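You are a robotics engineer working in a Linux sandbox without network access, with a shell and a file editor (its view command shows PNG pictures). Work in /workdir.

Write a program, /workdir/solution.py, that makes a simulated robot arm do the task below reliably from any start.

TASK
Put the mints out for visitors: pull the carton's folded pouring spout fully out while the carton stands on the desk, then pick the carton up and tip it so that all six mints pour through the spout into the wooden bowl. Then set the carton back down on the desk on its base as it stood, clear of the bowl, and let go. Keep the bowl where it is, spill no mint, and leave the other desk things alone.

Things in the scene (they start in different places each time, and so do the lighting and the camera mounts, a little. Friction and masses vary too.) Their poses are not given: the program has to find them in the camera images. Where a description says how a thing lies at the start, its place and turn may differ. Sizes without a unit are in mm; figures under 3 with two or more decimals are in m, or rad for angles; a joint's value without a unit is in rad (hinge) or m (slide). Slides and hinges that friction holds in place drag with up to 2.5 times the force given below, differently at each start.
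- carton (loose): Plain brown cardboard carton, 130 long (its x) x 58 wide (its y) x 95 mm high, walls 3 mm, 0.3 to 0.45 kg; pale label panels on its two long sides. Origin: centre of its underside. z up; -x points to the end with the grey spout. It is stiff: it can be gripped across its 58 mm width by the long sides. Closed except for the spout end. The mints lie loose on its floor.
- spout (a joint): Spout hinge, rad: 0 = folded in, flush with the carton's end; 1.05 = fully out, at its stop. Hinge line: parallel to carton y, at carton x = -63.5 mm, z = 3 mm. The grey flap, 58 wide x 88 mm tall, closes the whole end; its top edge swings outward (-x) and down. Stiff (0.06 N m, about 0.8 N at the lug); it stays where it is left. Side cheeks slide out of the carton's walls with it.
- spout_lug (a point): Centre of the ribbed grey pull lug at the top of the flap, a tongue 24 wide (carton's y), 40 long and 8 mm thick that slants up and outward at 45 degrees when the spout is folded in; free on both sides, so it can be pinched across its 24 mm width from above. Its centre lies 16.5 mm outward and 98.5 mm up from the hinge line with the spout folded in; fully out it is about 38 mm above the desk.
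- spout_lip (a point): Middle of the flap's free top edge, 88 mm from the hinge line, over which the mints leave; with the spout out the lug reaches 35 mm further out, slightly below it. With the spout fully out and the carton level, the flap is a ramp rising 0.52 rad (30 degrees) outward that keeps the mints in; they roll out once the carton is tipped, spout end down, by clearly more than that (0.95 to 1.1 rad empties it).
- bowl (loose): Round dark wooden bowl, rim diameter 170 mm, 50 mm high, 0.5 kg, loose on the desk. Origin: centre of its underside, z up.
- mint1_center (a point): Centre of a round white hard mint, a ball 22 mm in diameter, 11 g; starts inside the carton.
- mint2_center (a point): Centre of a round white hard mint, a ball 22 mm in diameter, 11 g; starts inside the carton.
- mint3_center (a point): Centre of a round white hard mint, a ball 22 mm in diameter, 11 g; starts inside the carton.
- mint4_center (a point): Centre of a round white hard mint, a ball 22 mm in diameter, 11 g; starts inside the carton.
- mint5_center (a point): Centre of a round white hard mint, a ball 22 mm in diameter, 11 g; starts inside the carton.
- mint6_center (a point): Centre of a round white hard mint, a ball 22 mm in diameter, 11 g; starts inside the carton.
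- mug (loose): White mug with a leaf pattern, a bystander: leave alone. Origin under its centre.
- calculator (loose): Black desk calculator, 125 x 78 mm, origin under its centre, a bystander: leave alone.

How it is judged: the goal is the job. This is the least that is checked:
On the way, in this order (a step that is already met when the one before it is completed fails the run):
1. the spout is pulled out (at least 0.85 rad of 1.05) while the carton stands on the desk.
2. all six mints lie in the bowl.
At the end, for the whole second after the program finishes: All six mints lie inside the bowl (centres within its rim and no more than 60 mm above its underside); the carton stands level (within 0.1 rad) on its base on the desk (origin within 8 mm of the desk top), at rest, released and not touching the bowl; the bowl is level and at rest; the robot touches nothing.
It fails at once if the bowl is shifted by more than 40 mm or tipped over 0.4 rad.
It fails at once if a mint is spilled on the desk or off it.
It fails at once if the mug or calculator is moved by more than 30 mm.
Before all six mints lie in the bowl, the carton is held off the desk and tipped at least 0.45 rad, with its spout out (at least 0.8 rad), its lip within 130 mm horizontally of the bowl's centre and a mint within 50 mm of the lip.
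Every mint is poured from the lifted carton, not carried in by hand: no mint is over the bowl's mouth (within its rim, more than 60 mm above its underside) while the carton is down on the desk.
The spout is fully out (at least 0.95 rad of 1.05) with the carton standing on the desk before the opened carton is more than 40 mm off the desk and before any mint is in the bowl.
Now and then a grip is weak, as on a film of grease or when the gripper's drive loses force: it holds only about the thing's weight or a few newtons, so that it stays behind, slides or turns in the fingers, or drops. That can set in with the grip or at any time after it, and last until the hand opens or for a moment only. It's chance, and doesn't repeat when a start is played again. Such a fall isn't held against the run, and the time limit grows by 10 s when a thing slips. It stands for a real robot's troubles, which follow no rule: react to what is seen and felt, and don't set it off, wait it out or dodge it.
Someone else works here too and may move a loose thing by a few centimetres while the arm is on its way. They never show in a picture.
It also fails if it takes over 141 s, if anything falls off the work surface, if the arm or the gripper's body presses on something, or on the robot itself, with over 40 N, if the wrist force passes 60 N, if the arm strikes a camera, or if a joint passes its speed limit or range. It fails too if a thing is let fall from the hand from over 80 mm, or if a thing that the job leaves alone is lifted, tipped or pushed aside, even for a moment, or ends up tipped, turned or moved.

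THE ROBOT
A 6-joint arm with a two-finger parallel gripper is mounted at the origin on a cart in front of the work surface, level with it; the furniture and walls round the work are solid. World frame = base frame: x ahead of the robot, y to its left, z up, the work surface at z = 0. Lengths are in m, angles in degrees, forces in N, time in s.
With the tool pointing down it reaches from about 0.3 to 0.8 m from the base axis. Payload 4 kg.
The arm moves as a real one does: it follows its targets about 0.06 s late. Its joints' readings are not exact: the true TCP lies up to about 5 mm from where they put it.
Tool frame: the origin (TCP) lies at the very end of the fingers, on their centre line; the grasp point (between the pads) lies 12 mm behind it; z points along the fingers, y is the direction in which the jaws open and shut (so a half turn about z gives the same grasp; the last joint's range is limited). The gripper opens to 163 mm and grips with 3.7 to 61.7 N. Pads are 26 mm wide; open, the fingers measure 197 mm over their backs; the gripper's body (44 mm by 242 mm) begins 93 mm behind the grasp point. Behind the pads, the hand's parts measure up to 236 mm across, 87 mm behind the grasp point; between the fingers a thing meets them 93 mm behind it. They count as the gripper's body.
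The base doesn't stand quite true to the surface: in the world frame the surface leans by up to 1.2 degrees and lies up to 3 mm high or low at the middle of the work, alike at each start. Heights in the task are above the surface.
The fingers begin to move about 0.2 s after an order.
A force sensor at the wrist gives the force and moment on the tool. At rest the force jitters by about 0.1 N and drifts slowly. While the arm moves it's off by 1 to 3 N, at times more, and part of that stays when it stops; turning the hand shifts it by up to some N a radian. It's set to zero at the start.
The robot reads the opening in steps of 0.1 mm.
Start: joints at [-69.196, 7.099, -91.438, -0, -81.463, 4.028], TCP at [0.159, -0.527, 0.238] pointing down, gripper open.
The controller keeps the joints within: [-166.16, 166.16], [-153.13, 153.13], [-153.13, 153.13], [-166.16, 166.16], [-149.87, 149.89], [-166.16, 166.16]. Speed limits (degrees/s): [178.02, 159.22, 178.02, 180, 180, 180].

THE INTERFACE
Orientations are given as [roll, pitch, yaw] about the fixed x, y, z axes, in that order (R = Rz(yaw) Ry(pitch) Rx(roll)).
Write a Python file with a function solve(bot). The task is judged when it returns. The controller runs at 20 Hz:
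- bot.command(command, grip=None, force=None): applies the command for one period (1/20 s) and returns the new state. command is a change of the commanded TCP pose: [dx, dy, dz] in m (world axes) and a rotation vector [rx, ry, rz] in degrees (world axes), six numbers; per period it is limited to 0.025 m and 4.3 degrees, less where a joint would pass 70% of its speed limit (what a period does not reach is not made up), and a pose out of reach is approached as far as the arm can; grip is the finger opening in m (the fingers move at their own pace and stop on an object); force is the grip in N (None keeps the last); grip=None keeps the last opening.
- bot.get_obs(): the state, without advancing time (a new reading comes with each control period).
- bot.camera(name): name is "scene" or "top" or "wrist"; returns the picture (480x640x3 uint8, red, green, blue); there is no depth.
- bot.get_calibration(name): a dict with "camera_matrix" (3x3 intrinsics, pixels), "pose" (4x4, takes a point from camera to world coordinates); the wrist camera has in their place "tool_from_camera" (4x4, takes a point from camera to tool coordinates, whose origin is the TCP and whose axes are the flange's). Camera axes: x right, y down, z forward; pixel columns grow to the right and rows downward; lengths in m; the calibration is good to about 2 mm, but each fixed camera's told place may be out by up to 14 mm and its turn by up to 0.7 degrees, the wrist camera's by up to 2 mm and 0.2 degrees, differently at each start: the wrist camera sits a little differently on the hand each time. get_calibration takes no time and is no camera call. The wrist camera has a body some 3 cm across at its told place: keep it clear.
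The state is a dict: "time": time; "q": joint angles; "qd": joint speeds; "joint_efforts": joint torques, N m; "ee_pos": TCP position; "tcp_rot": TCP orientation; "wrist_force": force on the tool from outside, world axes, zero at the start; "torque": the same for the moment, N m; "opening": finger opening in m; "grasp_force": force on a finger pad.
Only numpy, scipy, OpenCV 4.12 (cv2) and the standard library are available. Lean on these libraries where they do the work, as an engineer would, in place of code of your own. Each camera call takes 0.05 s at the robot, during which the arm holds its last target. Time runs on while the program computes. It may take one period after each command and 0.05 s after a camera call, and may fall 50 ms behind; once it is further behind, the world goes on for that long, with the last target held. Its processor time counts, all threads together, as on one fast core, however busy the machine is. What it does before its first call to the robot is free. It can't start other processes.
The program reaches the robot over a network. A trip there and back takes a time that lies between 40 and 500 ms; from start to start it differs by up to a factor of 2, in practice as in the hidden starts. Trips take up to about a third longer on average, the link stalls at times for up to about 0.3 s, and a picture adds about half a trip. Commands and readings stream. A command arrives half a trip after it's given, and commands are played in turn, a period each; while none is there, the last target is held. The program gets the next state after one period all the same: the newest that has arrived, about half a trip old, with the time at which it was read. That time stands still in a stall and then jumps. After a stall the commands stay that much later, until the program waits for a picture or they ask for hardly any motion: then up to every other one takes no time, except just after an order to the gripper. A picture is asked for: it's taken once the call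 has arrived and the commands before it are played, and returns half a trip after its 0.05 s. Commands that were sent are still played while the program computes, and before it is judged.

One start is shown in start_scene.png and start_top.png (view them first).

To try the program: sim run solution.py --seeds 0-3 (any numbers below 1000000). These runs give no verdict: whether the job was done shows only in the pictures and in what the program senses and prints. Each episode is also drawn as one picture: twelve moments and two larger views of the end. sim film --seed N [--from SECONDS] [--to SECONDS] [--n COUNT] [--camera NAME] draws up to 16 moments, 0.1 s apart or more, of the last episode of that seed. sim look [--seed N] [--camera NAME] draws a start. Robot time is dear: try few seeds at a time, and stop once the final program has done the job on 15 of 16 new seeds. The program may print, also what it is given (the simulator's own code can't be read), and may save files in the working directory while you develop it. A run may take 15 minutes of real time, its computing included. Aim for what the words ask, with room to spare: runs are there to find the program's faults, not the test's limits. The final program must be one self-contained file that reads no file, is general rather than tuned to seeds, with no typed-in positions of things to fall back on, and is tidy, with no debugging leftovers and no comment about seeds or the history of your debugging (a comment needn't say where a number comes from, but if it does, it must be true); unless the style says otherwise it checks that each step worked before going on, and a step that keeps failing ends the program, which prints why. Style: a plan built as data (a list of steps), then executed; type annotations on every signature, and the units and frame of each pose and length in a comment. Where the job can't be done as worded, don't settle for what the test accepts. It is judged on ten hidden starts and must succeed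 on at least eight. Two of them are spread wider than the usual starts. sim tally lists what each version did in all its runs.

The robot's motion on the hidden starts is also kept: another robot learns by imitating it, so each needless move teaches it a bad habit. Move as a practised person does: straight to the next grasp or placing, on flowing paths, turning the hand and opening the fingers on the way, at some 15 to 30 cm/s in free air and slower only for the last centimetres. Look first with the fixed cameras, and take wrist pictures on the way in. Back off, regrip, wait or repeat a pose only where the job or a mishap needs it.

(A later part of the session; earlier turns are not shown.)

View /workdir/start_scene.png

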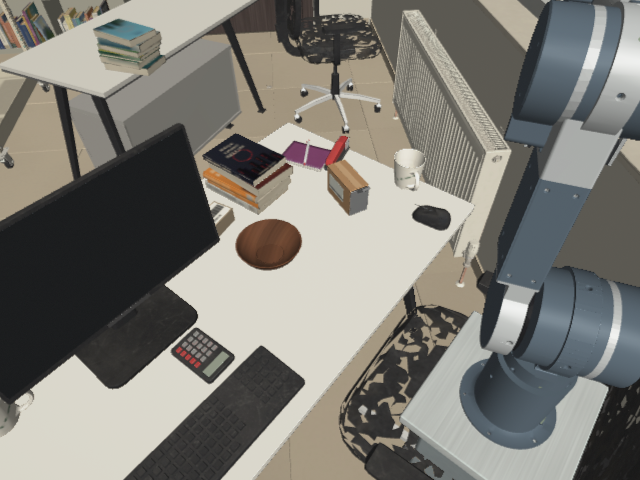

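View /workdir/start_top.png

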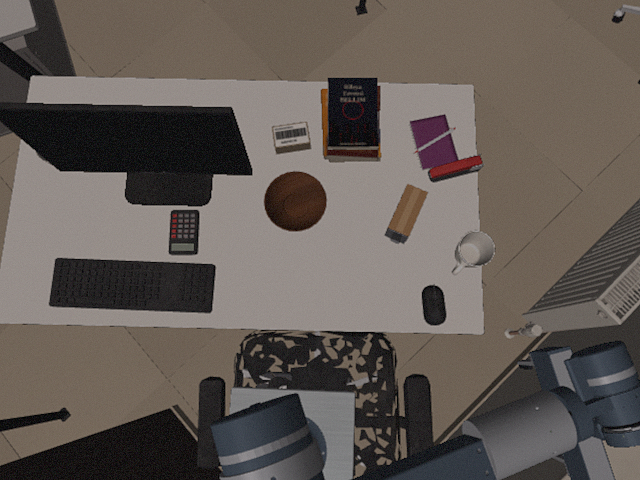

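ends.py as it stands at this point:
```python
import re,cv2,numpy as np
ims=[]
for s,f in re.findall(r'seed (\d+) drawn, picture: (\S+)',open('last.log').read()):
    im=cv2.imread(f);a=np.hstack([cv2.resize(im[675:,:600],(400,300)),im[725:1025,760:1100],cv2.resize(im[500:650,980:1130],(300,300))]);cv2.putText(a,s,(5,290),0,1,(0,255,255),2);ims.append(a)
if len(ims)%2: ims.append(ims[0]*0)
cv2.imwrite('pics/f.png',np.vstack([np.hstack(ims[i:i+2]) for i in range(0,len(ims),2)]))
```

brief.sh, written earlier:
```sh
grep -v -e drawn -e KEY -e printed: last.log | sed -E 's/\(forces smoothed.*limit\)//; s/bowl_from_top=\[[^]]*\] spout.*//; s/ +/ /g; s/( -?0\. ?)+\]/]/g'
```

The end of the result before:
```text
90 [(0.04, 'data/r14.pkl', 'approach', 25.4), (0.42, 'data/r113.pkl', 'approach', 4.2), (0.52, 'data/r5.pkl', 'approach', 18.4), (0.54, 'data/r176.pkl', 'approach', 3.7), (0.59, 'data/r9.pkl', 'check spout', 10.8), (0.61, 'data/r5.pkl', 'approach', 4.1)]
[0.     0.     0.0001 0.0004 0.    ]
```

```bash
cd /workdir; md5sum solution.py; sim run solution.py --seeds 1000-1007 > last.log 2>&1; sh brief.sh; cp last.log final1.log; python3 ends.py
```

View /workdir/pics/f.png

```text
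332b0e16097328355aa55ebf8861b4d9  solution.py
seed 1000: ran (28.47 s, 0.53 s of it while the program computed)
 peaks : {'wrist_N': 12.57, 'joint_speed': 0.42}
 Done: the mints are in the bowl and the carton stands on the desk.
seed 1001: ran (28.67 s, 0.53 s of it while the program computed)
 peaks : {'wrist_N': 17.41, 'joint_speed': 0.46}
 Done: the mints are in the bowl and the carton stands on the desk.
seed 1002: ran (30.71 s, 0.46 s of it while the program computed)
 peaks : {'wrist_N': 14.22, 'joint_speed': 0.5}
 Done: the mints are in the bowl and the carton stands on the desk.
seed 1003: ran (28.44 s, 0.51 s of it while the program computed)
 peaks : {'wrist_N': 12.03, 'joint_speed': 0.43}
 Done: the mints are in the bowl and the carton stands on the desk.
seed 1004: ran (29.86 s, 0.53 s of it while the program computed)
 peaks : {'wrist_N': 16.55, 'joint_speed': 0.43}
 Done: the mints are in the bowl and the carton stands on the desk.
seed 1005: ran (29.21 s, 0.53 s of it while the program computed)
 peaks : {'wrist_N': 17.44, 'joint_speed': 0.48}
 Done: the mints are in the bowl and the carton stands on the desk.
seed 1006: ran (28.27 s, 0.52 s of it while the program computed)
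 peaks : {'wrist_N': 14.64, 'joint_speed': 0.44}
 Done: the mints are in the bowl and the carton stands on the desk.
seed 1007: ran (26.38 s, 0.53 s of it while the program computed)
 peaks : {'wrist_N': 13.83, 'joint_speed': 0.45}
 Done: the mints are in the bowl and the carton stands on the desk.
8 run
```

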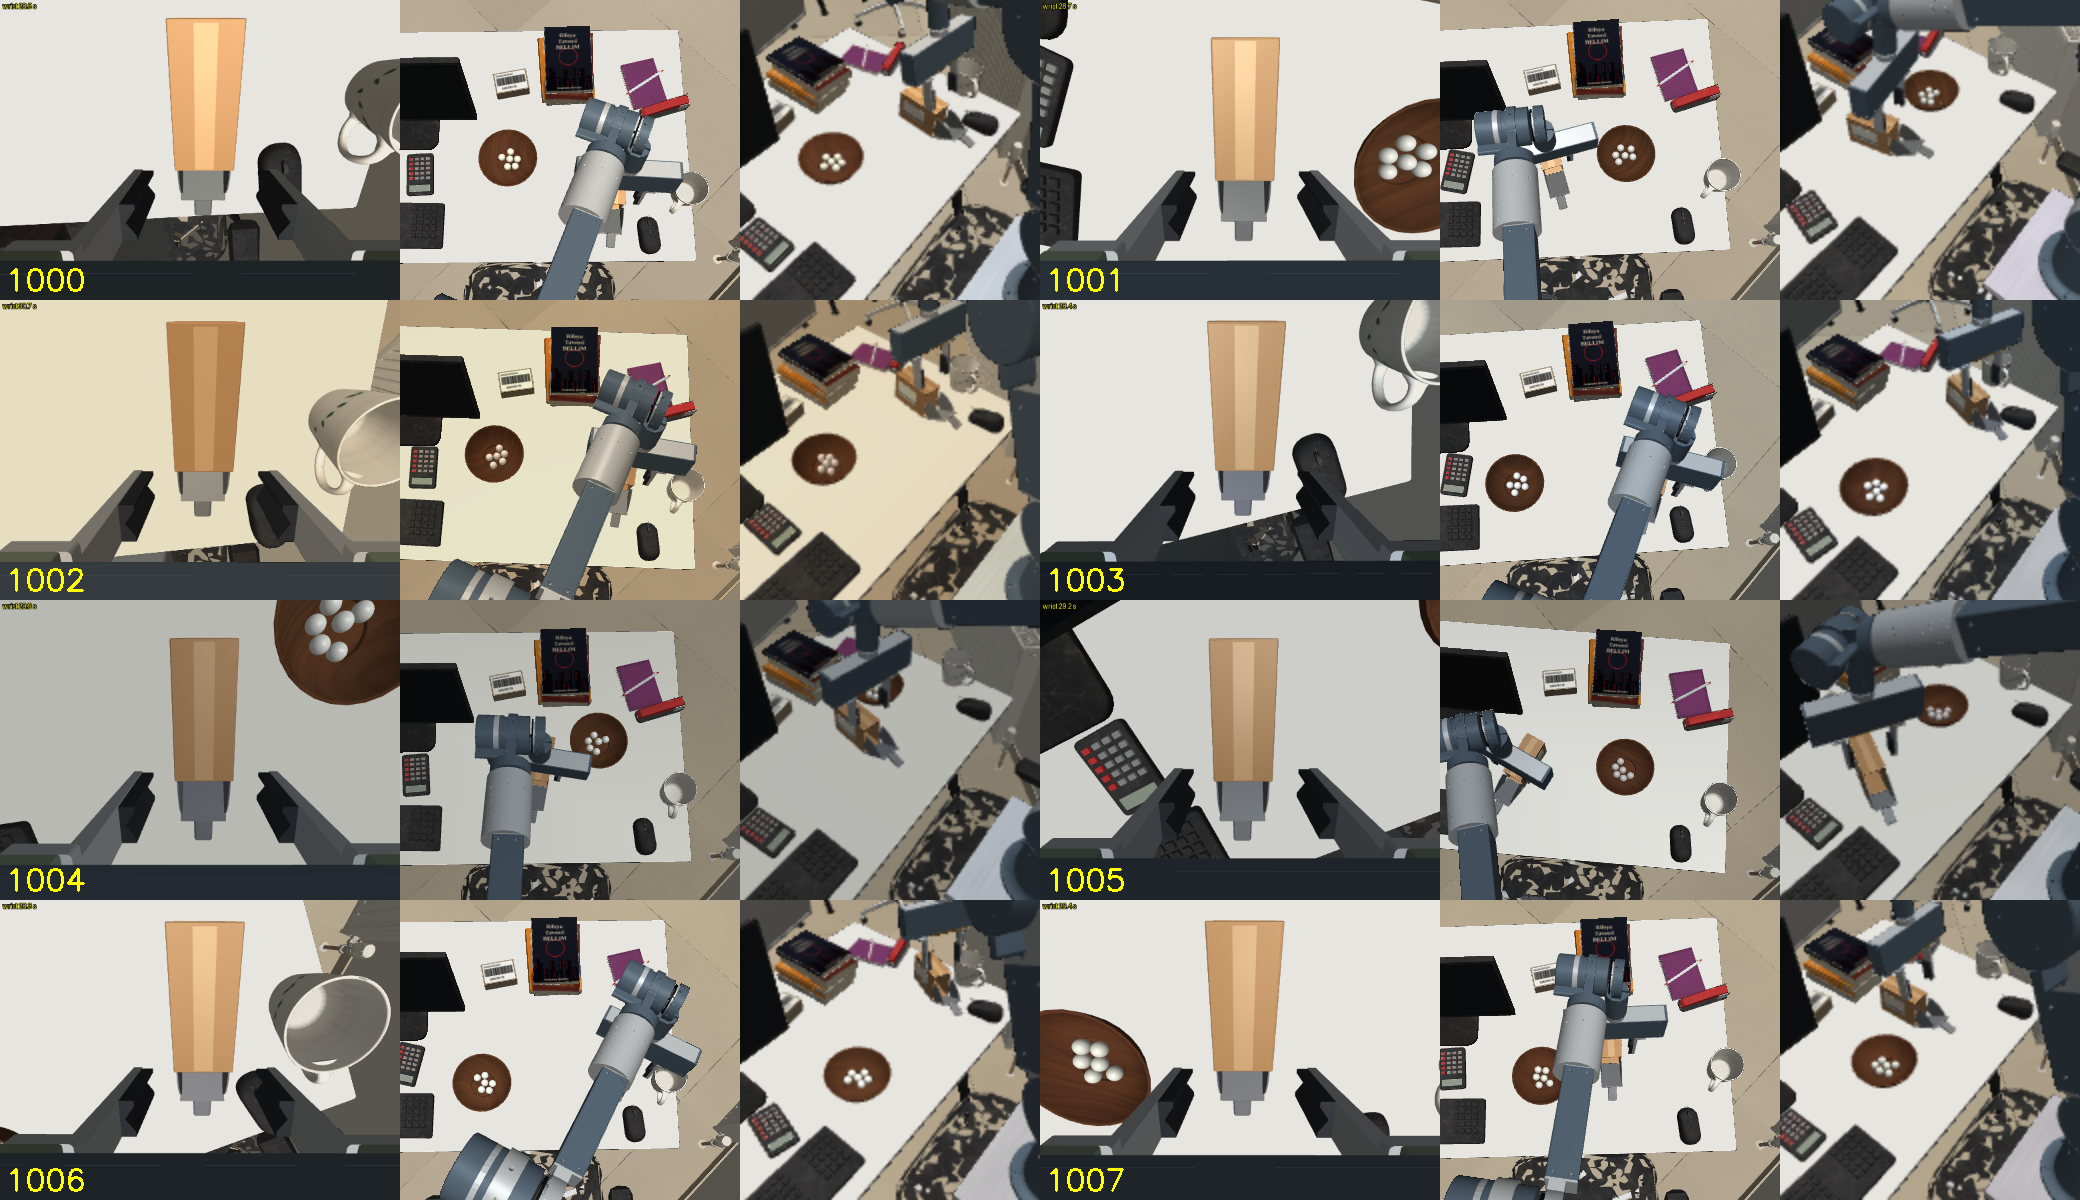

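```bash
cd /workdir; sim run solution.py --seeds 1008-1015 > last.log 2>&1; sh brief.sh; cp last.log final2.log; python3 ends.py; sim film --seed 1000 --from 6.5 --to 21.5 --n 16 --camera scene; cp $(ls -t pics/part*|head -1) pics/t.png
```

View /workdir/pics/f.png

View /workdir/pics/t.png

```text
seed 1008: ran (29.05 s, 0.52 s of it while the program computed)
 peaks : {'wrist_N': 10.88, 'joint_speed': 0.46}
 Done: the mints are in the bowl and the carton stands on the desk.
seed 1009: ran (27.96 s, 0.53 s of it while the program computed)
 peaks : {'wrist_N': 12.54, 'joint_speed': 0.41}
 Done: the mints are in the bowl and the carton stands on the desk.
seed 1010: ran (28.19 s, 0.55 s of it while the program computed)
 peaks : {'wrist_N': 7.17, 'joint_speed': 0.43}
 Done: the mints are in the bowl and the carton stands on the desk.
seed 1011: ran (29.44 s, 0.56 s of it while the program computed)
 peaks : {'wrist_N': 15.0, 'joint_speed': 0.49}
 Done: the mints are in the bowl and the carton stands on the desk.
seed 1012: ran (28.95 s, 0.51 s of it while the program computed)
 peaks : {'wrist_N': 10.3, 'joint_speed': 0.43}
 Done: the mints are in the bowl and the carton stands on the desk.
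seed 1013: ran (29.51 s, 0.53 s of it while the program computed)
 peaks : {'wrist_N': 14.93, 'joint_speed': 0.45}
 Done: the mints are in the bowl and the carton stands on the desk.
seed 1014: ran (28.26 s, 0.53 s of it while the program computed)
 peaks : {'wrist_N': 14.21, 'joint_speed': 0.38}
 Done: the mints are in the bowl and the carton stands on the desk.
seed 1015: ran (25.47 s, 0.53 s of it while the program computed)
 peaks : {'wrist_N': 15.05, 'joint_speed': 0.41}
 Done: the mints are in the bowl and the carton stands on the desk.
8 run
picture: /workdir/pics/part_3_1000.png
```

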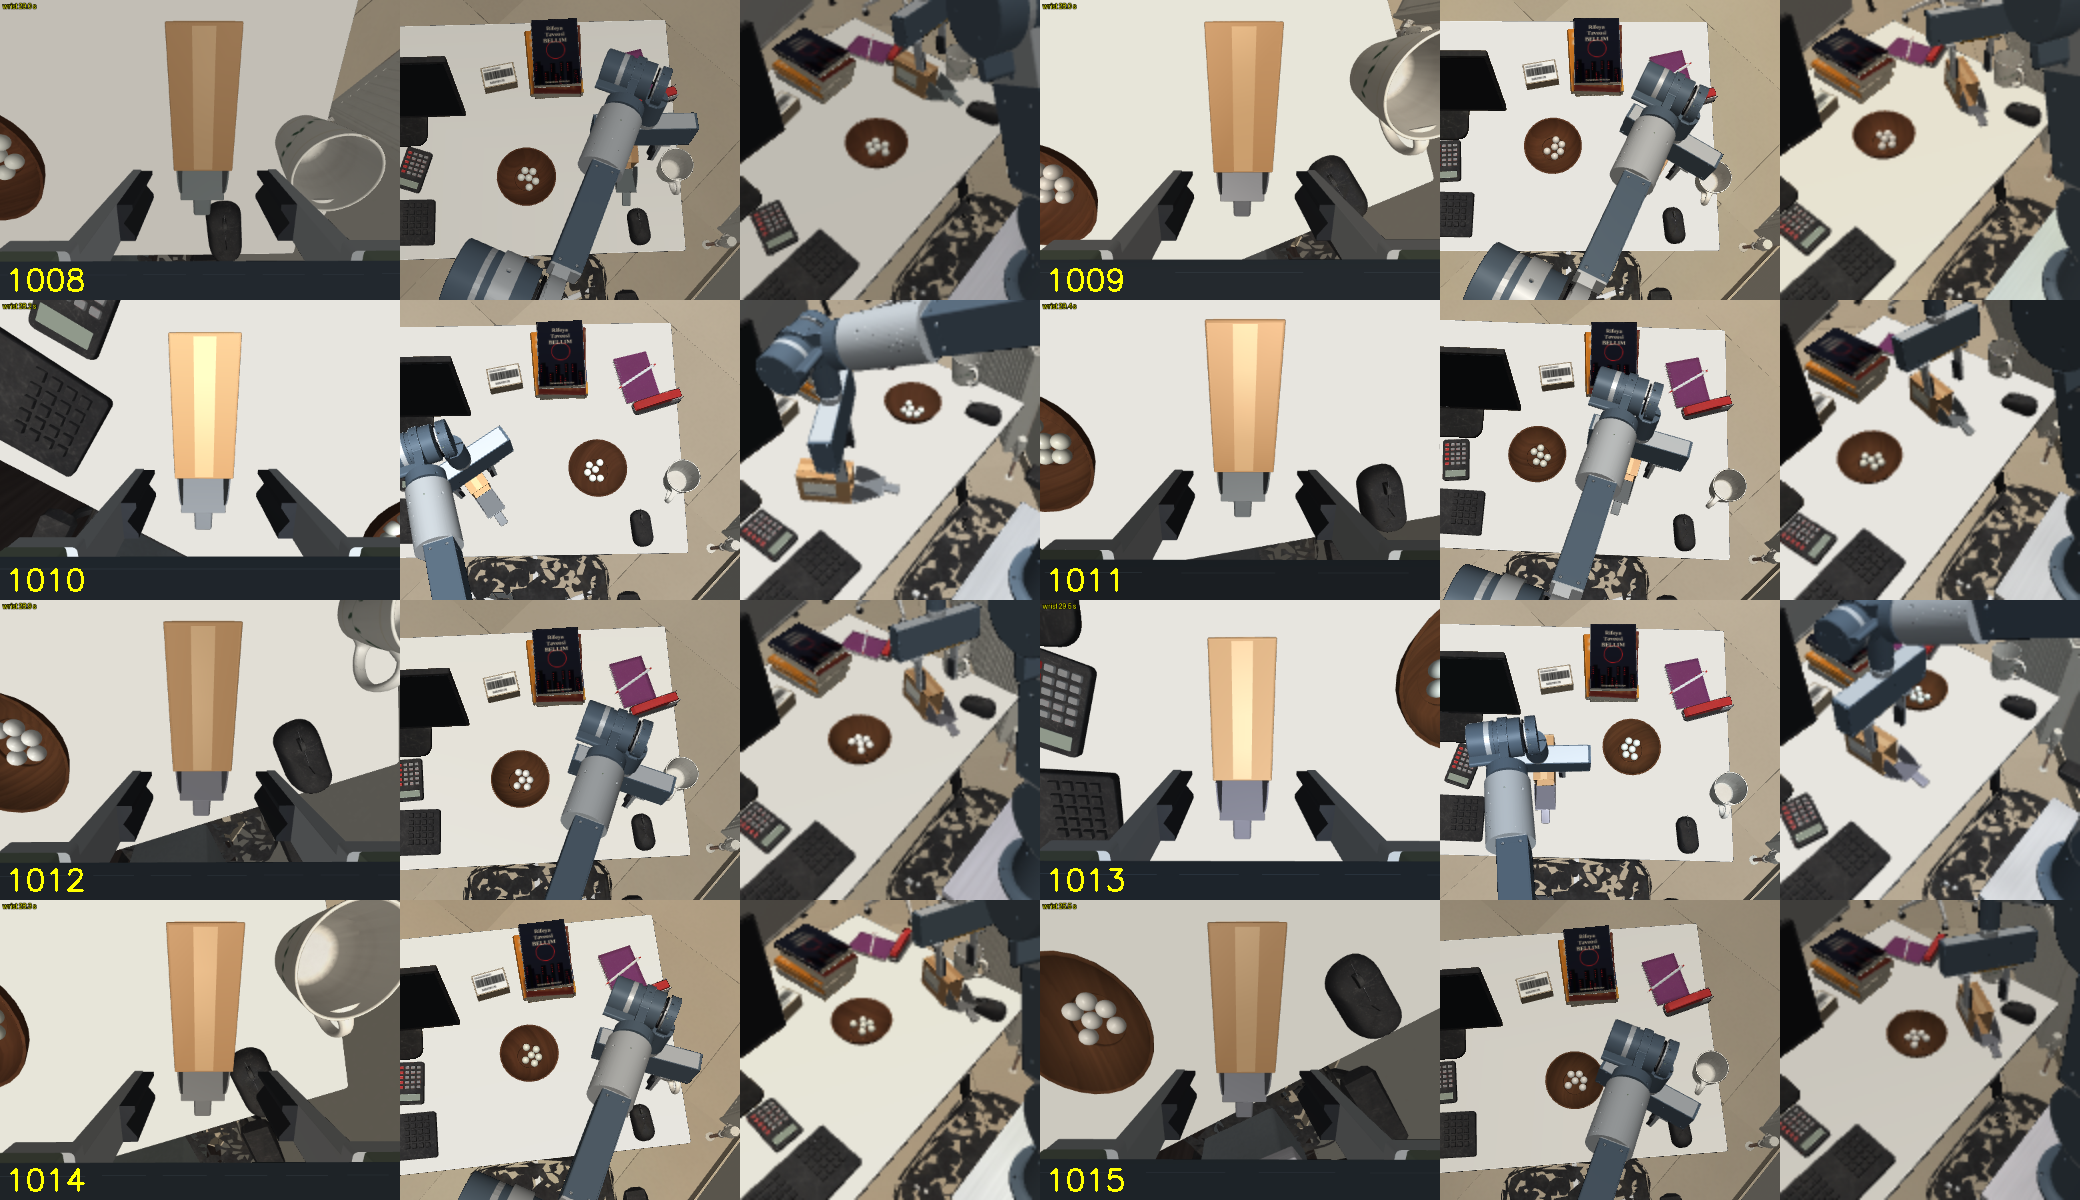

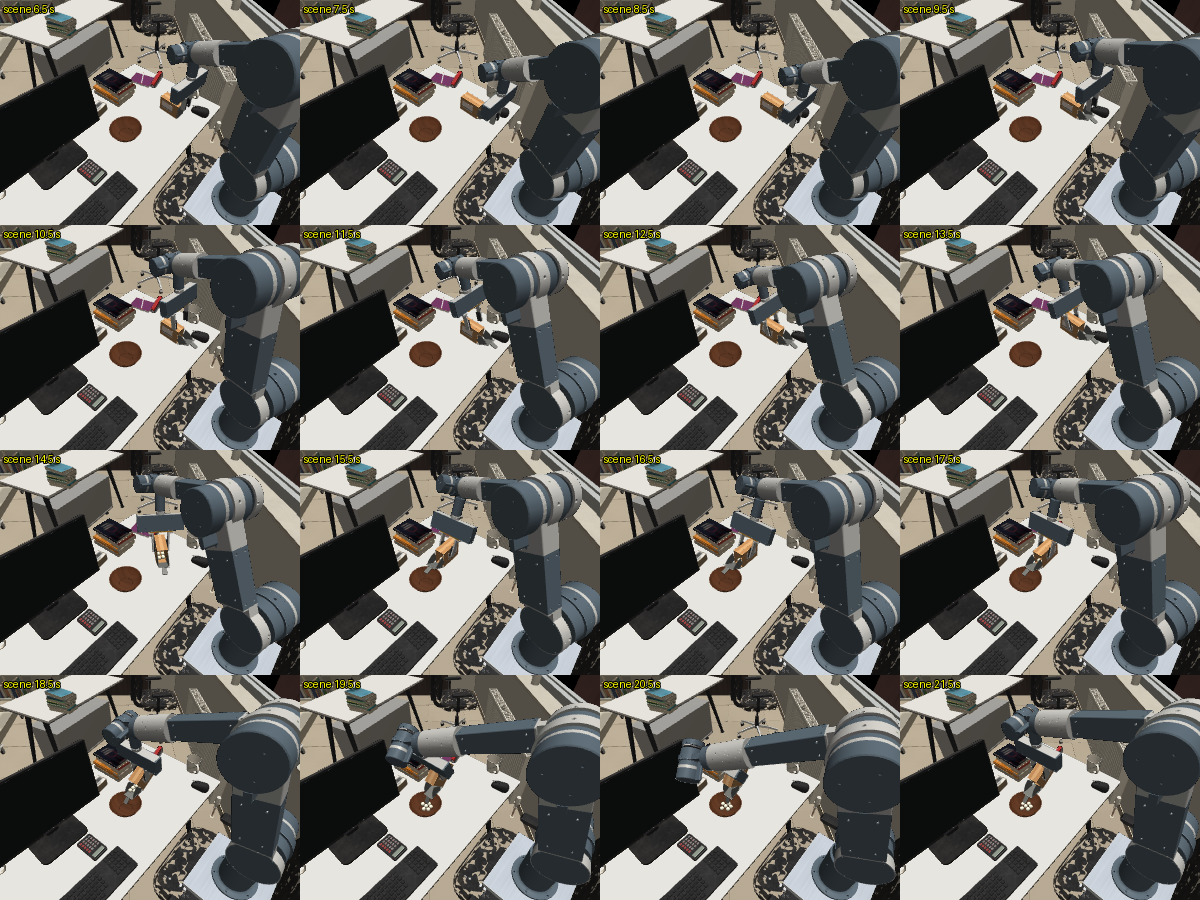

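```bash
cd /workdir; L=""; for s in 1006 1008 1014; do L="$L $(sim film --seed $s --from 0 --to 19.5 --n 2 --camera top | cut -d' ' -f2)"; done; python3 - $L <<'E'
import sys,cv2,numpy as np
R=[]
for f in sys.argv[1:]:
    im=cv2.imread(f);w=im.shape[1]//2;a,b=im[:,:w],im[:,w:2*w];R.append(np.hstack([a,b,cv2.absdiff(a,b)])[:340])
cv2.imwrite('pics/t.png',np.vstack(R))
E
sim tally | cut -c1-220; md5sum solution.py; grep -nE "print|open\(|seed|lambda" solution.py
mkdir -p dev; mv t[0-9]*.py cap.py ex.py kin.py ed.py ends.py show.py tr.py wrap.py dev.py faulty.py *.sh *.log data looks dev/; rm -rf __pycache__; ls
```

View /workdir/pics/t.png

```text
versions 1-9: 51 runs
version 10, dev.py: 1 runs, on seeds 2; peak wrist force 12 N, highest fall 58 mm, largest shift of a thing to be left alone 0 mm
version 11, dev.py: 1 runs, on seeds 4; peak wrist force 14 N, highest fall 52 mm, largest shift of a thing to be left alone 0 mm
version 12, dev.py: 1 runs, on seeds 5; peak wrist force 7 N, highest fall 56 mm, largest shift of a thing to be left alone 0 mm
version 13, dev.py: 1 runs, on seeds 7; peak wrist force 7 N, highest fall 67 mm, largest shift of a thing to be left alone 0 mm
version 14, dev.py: 1 runs, on seeds 10; peak wrist force 81 N, highest fall 62 mm, largest shift of a thing to be left alone 0 mm
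version 15, dev.py: 1 runs, on seeds 11; peak wrist force 10 N, highest fall 76 mm, largest shift of a thing to be left alone 0 mm
version 16, dev.py: 1 runs, on seeds 12; peak wrist force 6 N, highest fall 82 mm, largest shift of a thing to be left alone 4 mm
version 17, dev.py: 1 runs, on seeds 14; peak wrist force 8 N, highest fall 78 mm, largest shift of a thing to be left alone 1 mm
version 18, dev.py: 1 runs, on seeds 22; peak wrist force 6 N, highest fall 58 mm, largest shift of a thing to be left alone 0 mm
version 19, dev.py: 1 runs, on seeds 14; peak wrist force 63 N, highest fall 67 mm, largest shift of a thing to be left alone 43 mm
version 20, dev.py: 1 runs, on seeds 21; peak wrist force 15 N, highest fall 64 mm, largest shift of a thing to be left alone 0 mm
version 21, solution.py as it stands: 16 runs, on seeds 1000-1015; peak wrist force 17 N, highest fall 75 mm, largest shift of a thing to be left alone 0 mm
332b0e16097328355aa55ebf8861b4d9  solution.py
376:    """Something to keep clear of: a footprint raised to a height."""
377:    footprint: cKDTree  # x, y in m, world frame
383:        return replace(self, footprint=cKDTree(self.footprint.data + offset))
389:        across[low] = self.footprint.query(points[low][:, :2], distance_upper_bound=0.13)[0]
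920:            print(f"The carton could not be put back: {failure}")
938:                print(f"Giving up, '{step.name}' keeps failing: {failure}")
941:            print(f"'{step.name}' failed: {failure}")
943:    print("Done: the mints are in the bowl and the carton stands on the desk.")
dev
pics
solution.py
start_scene.png
start_top.png
```

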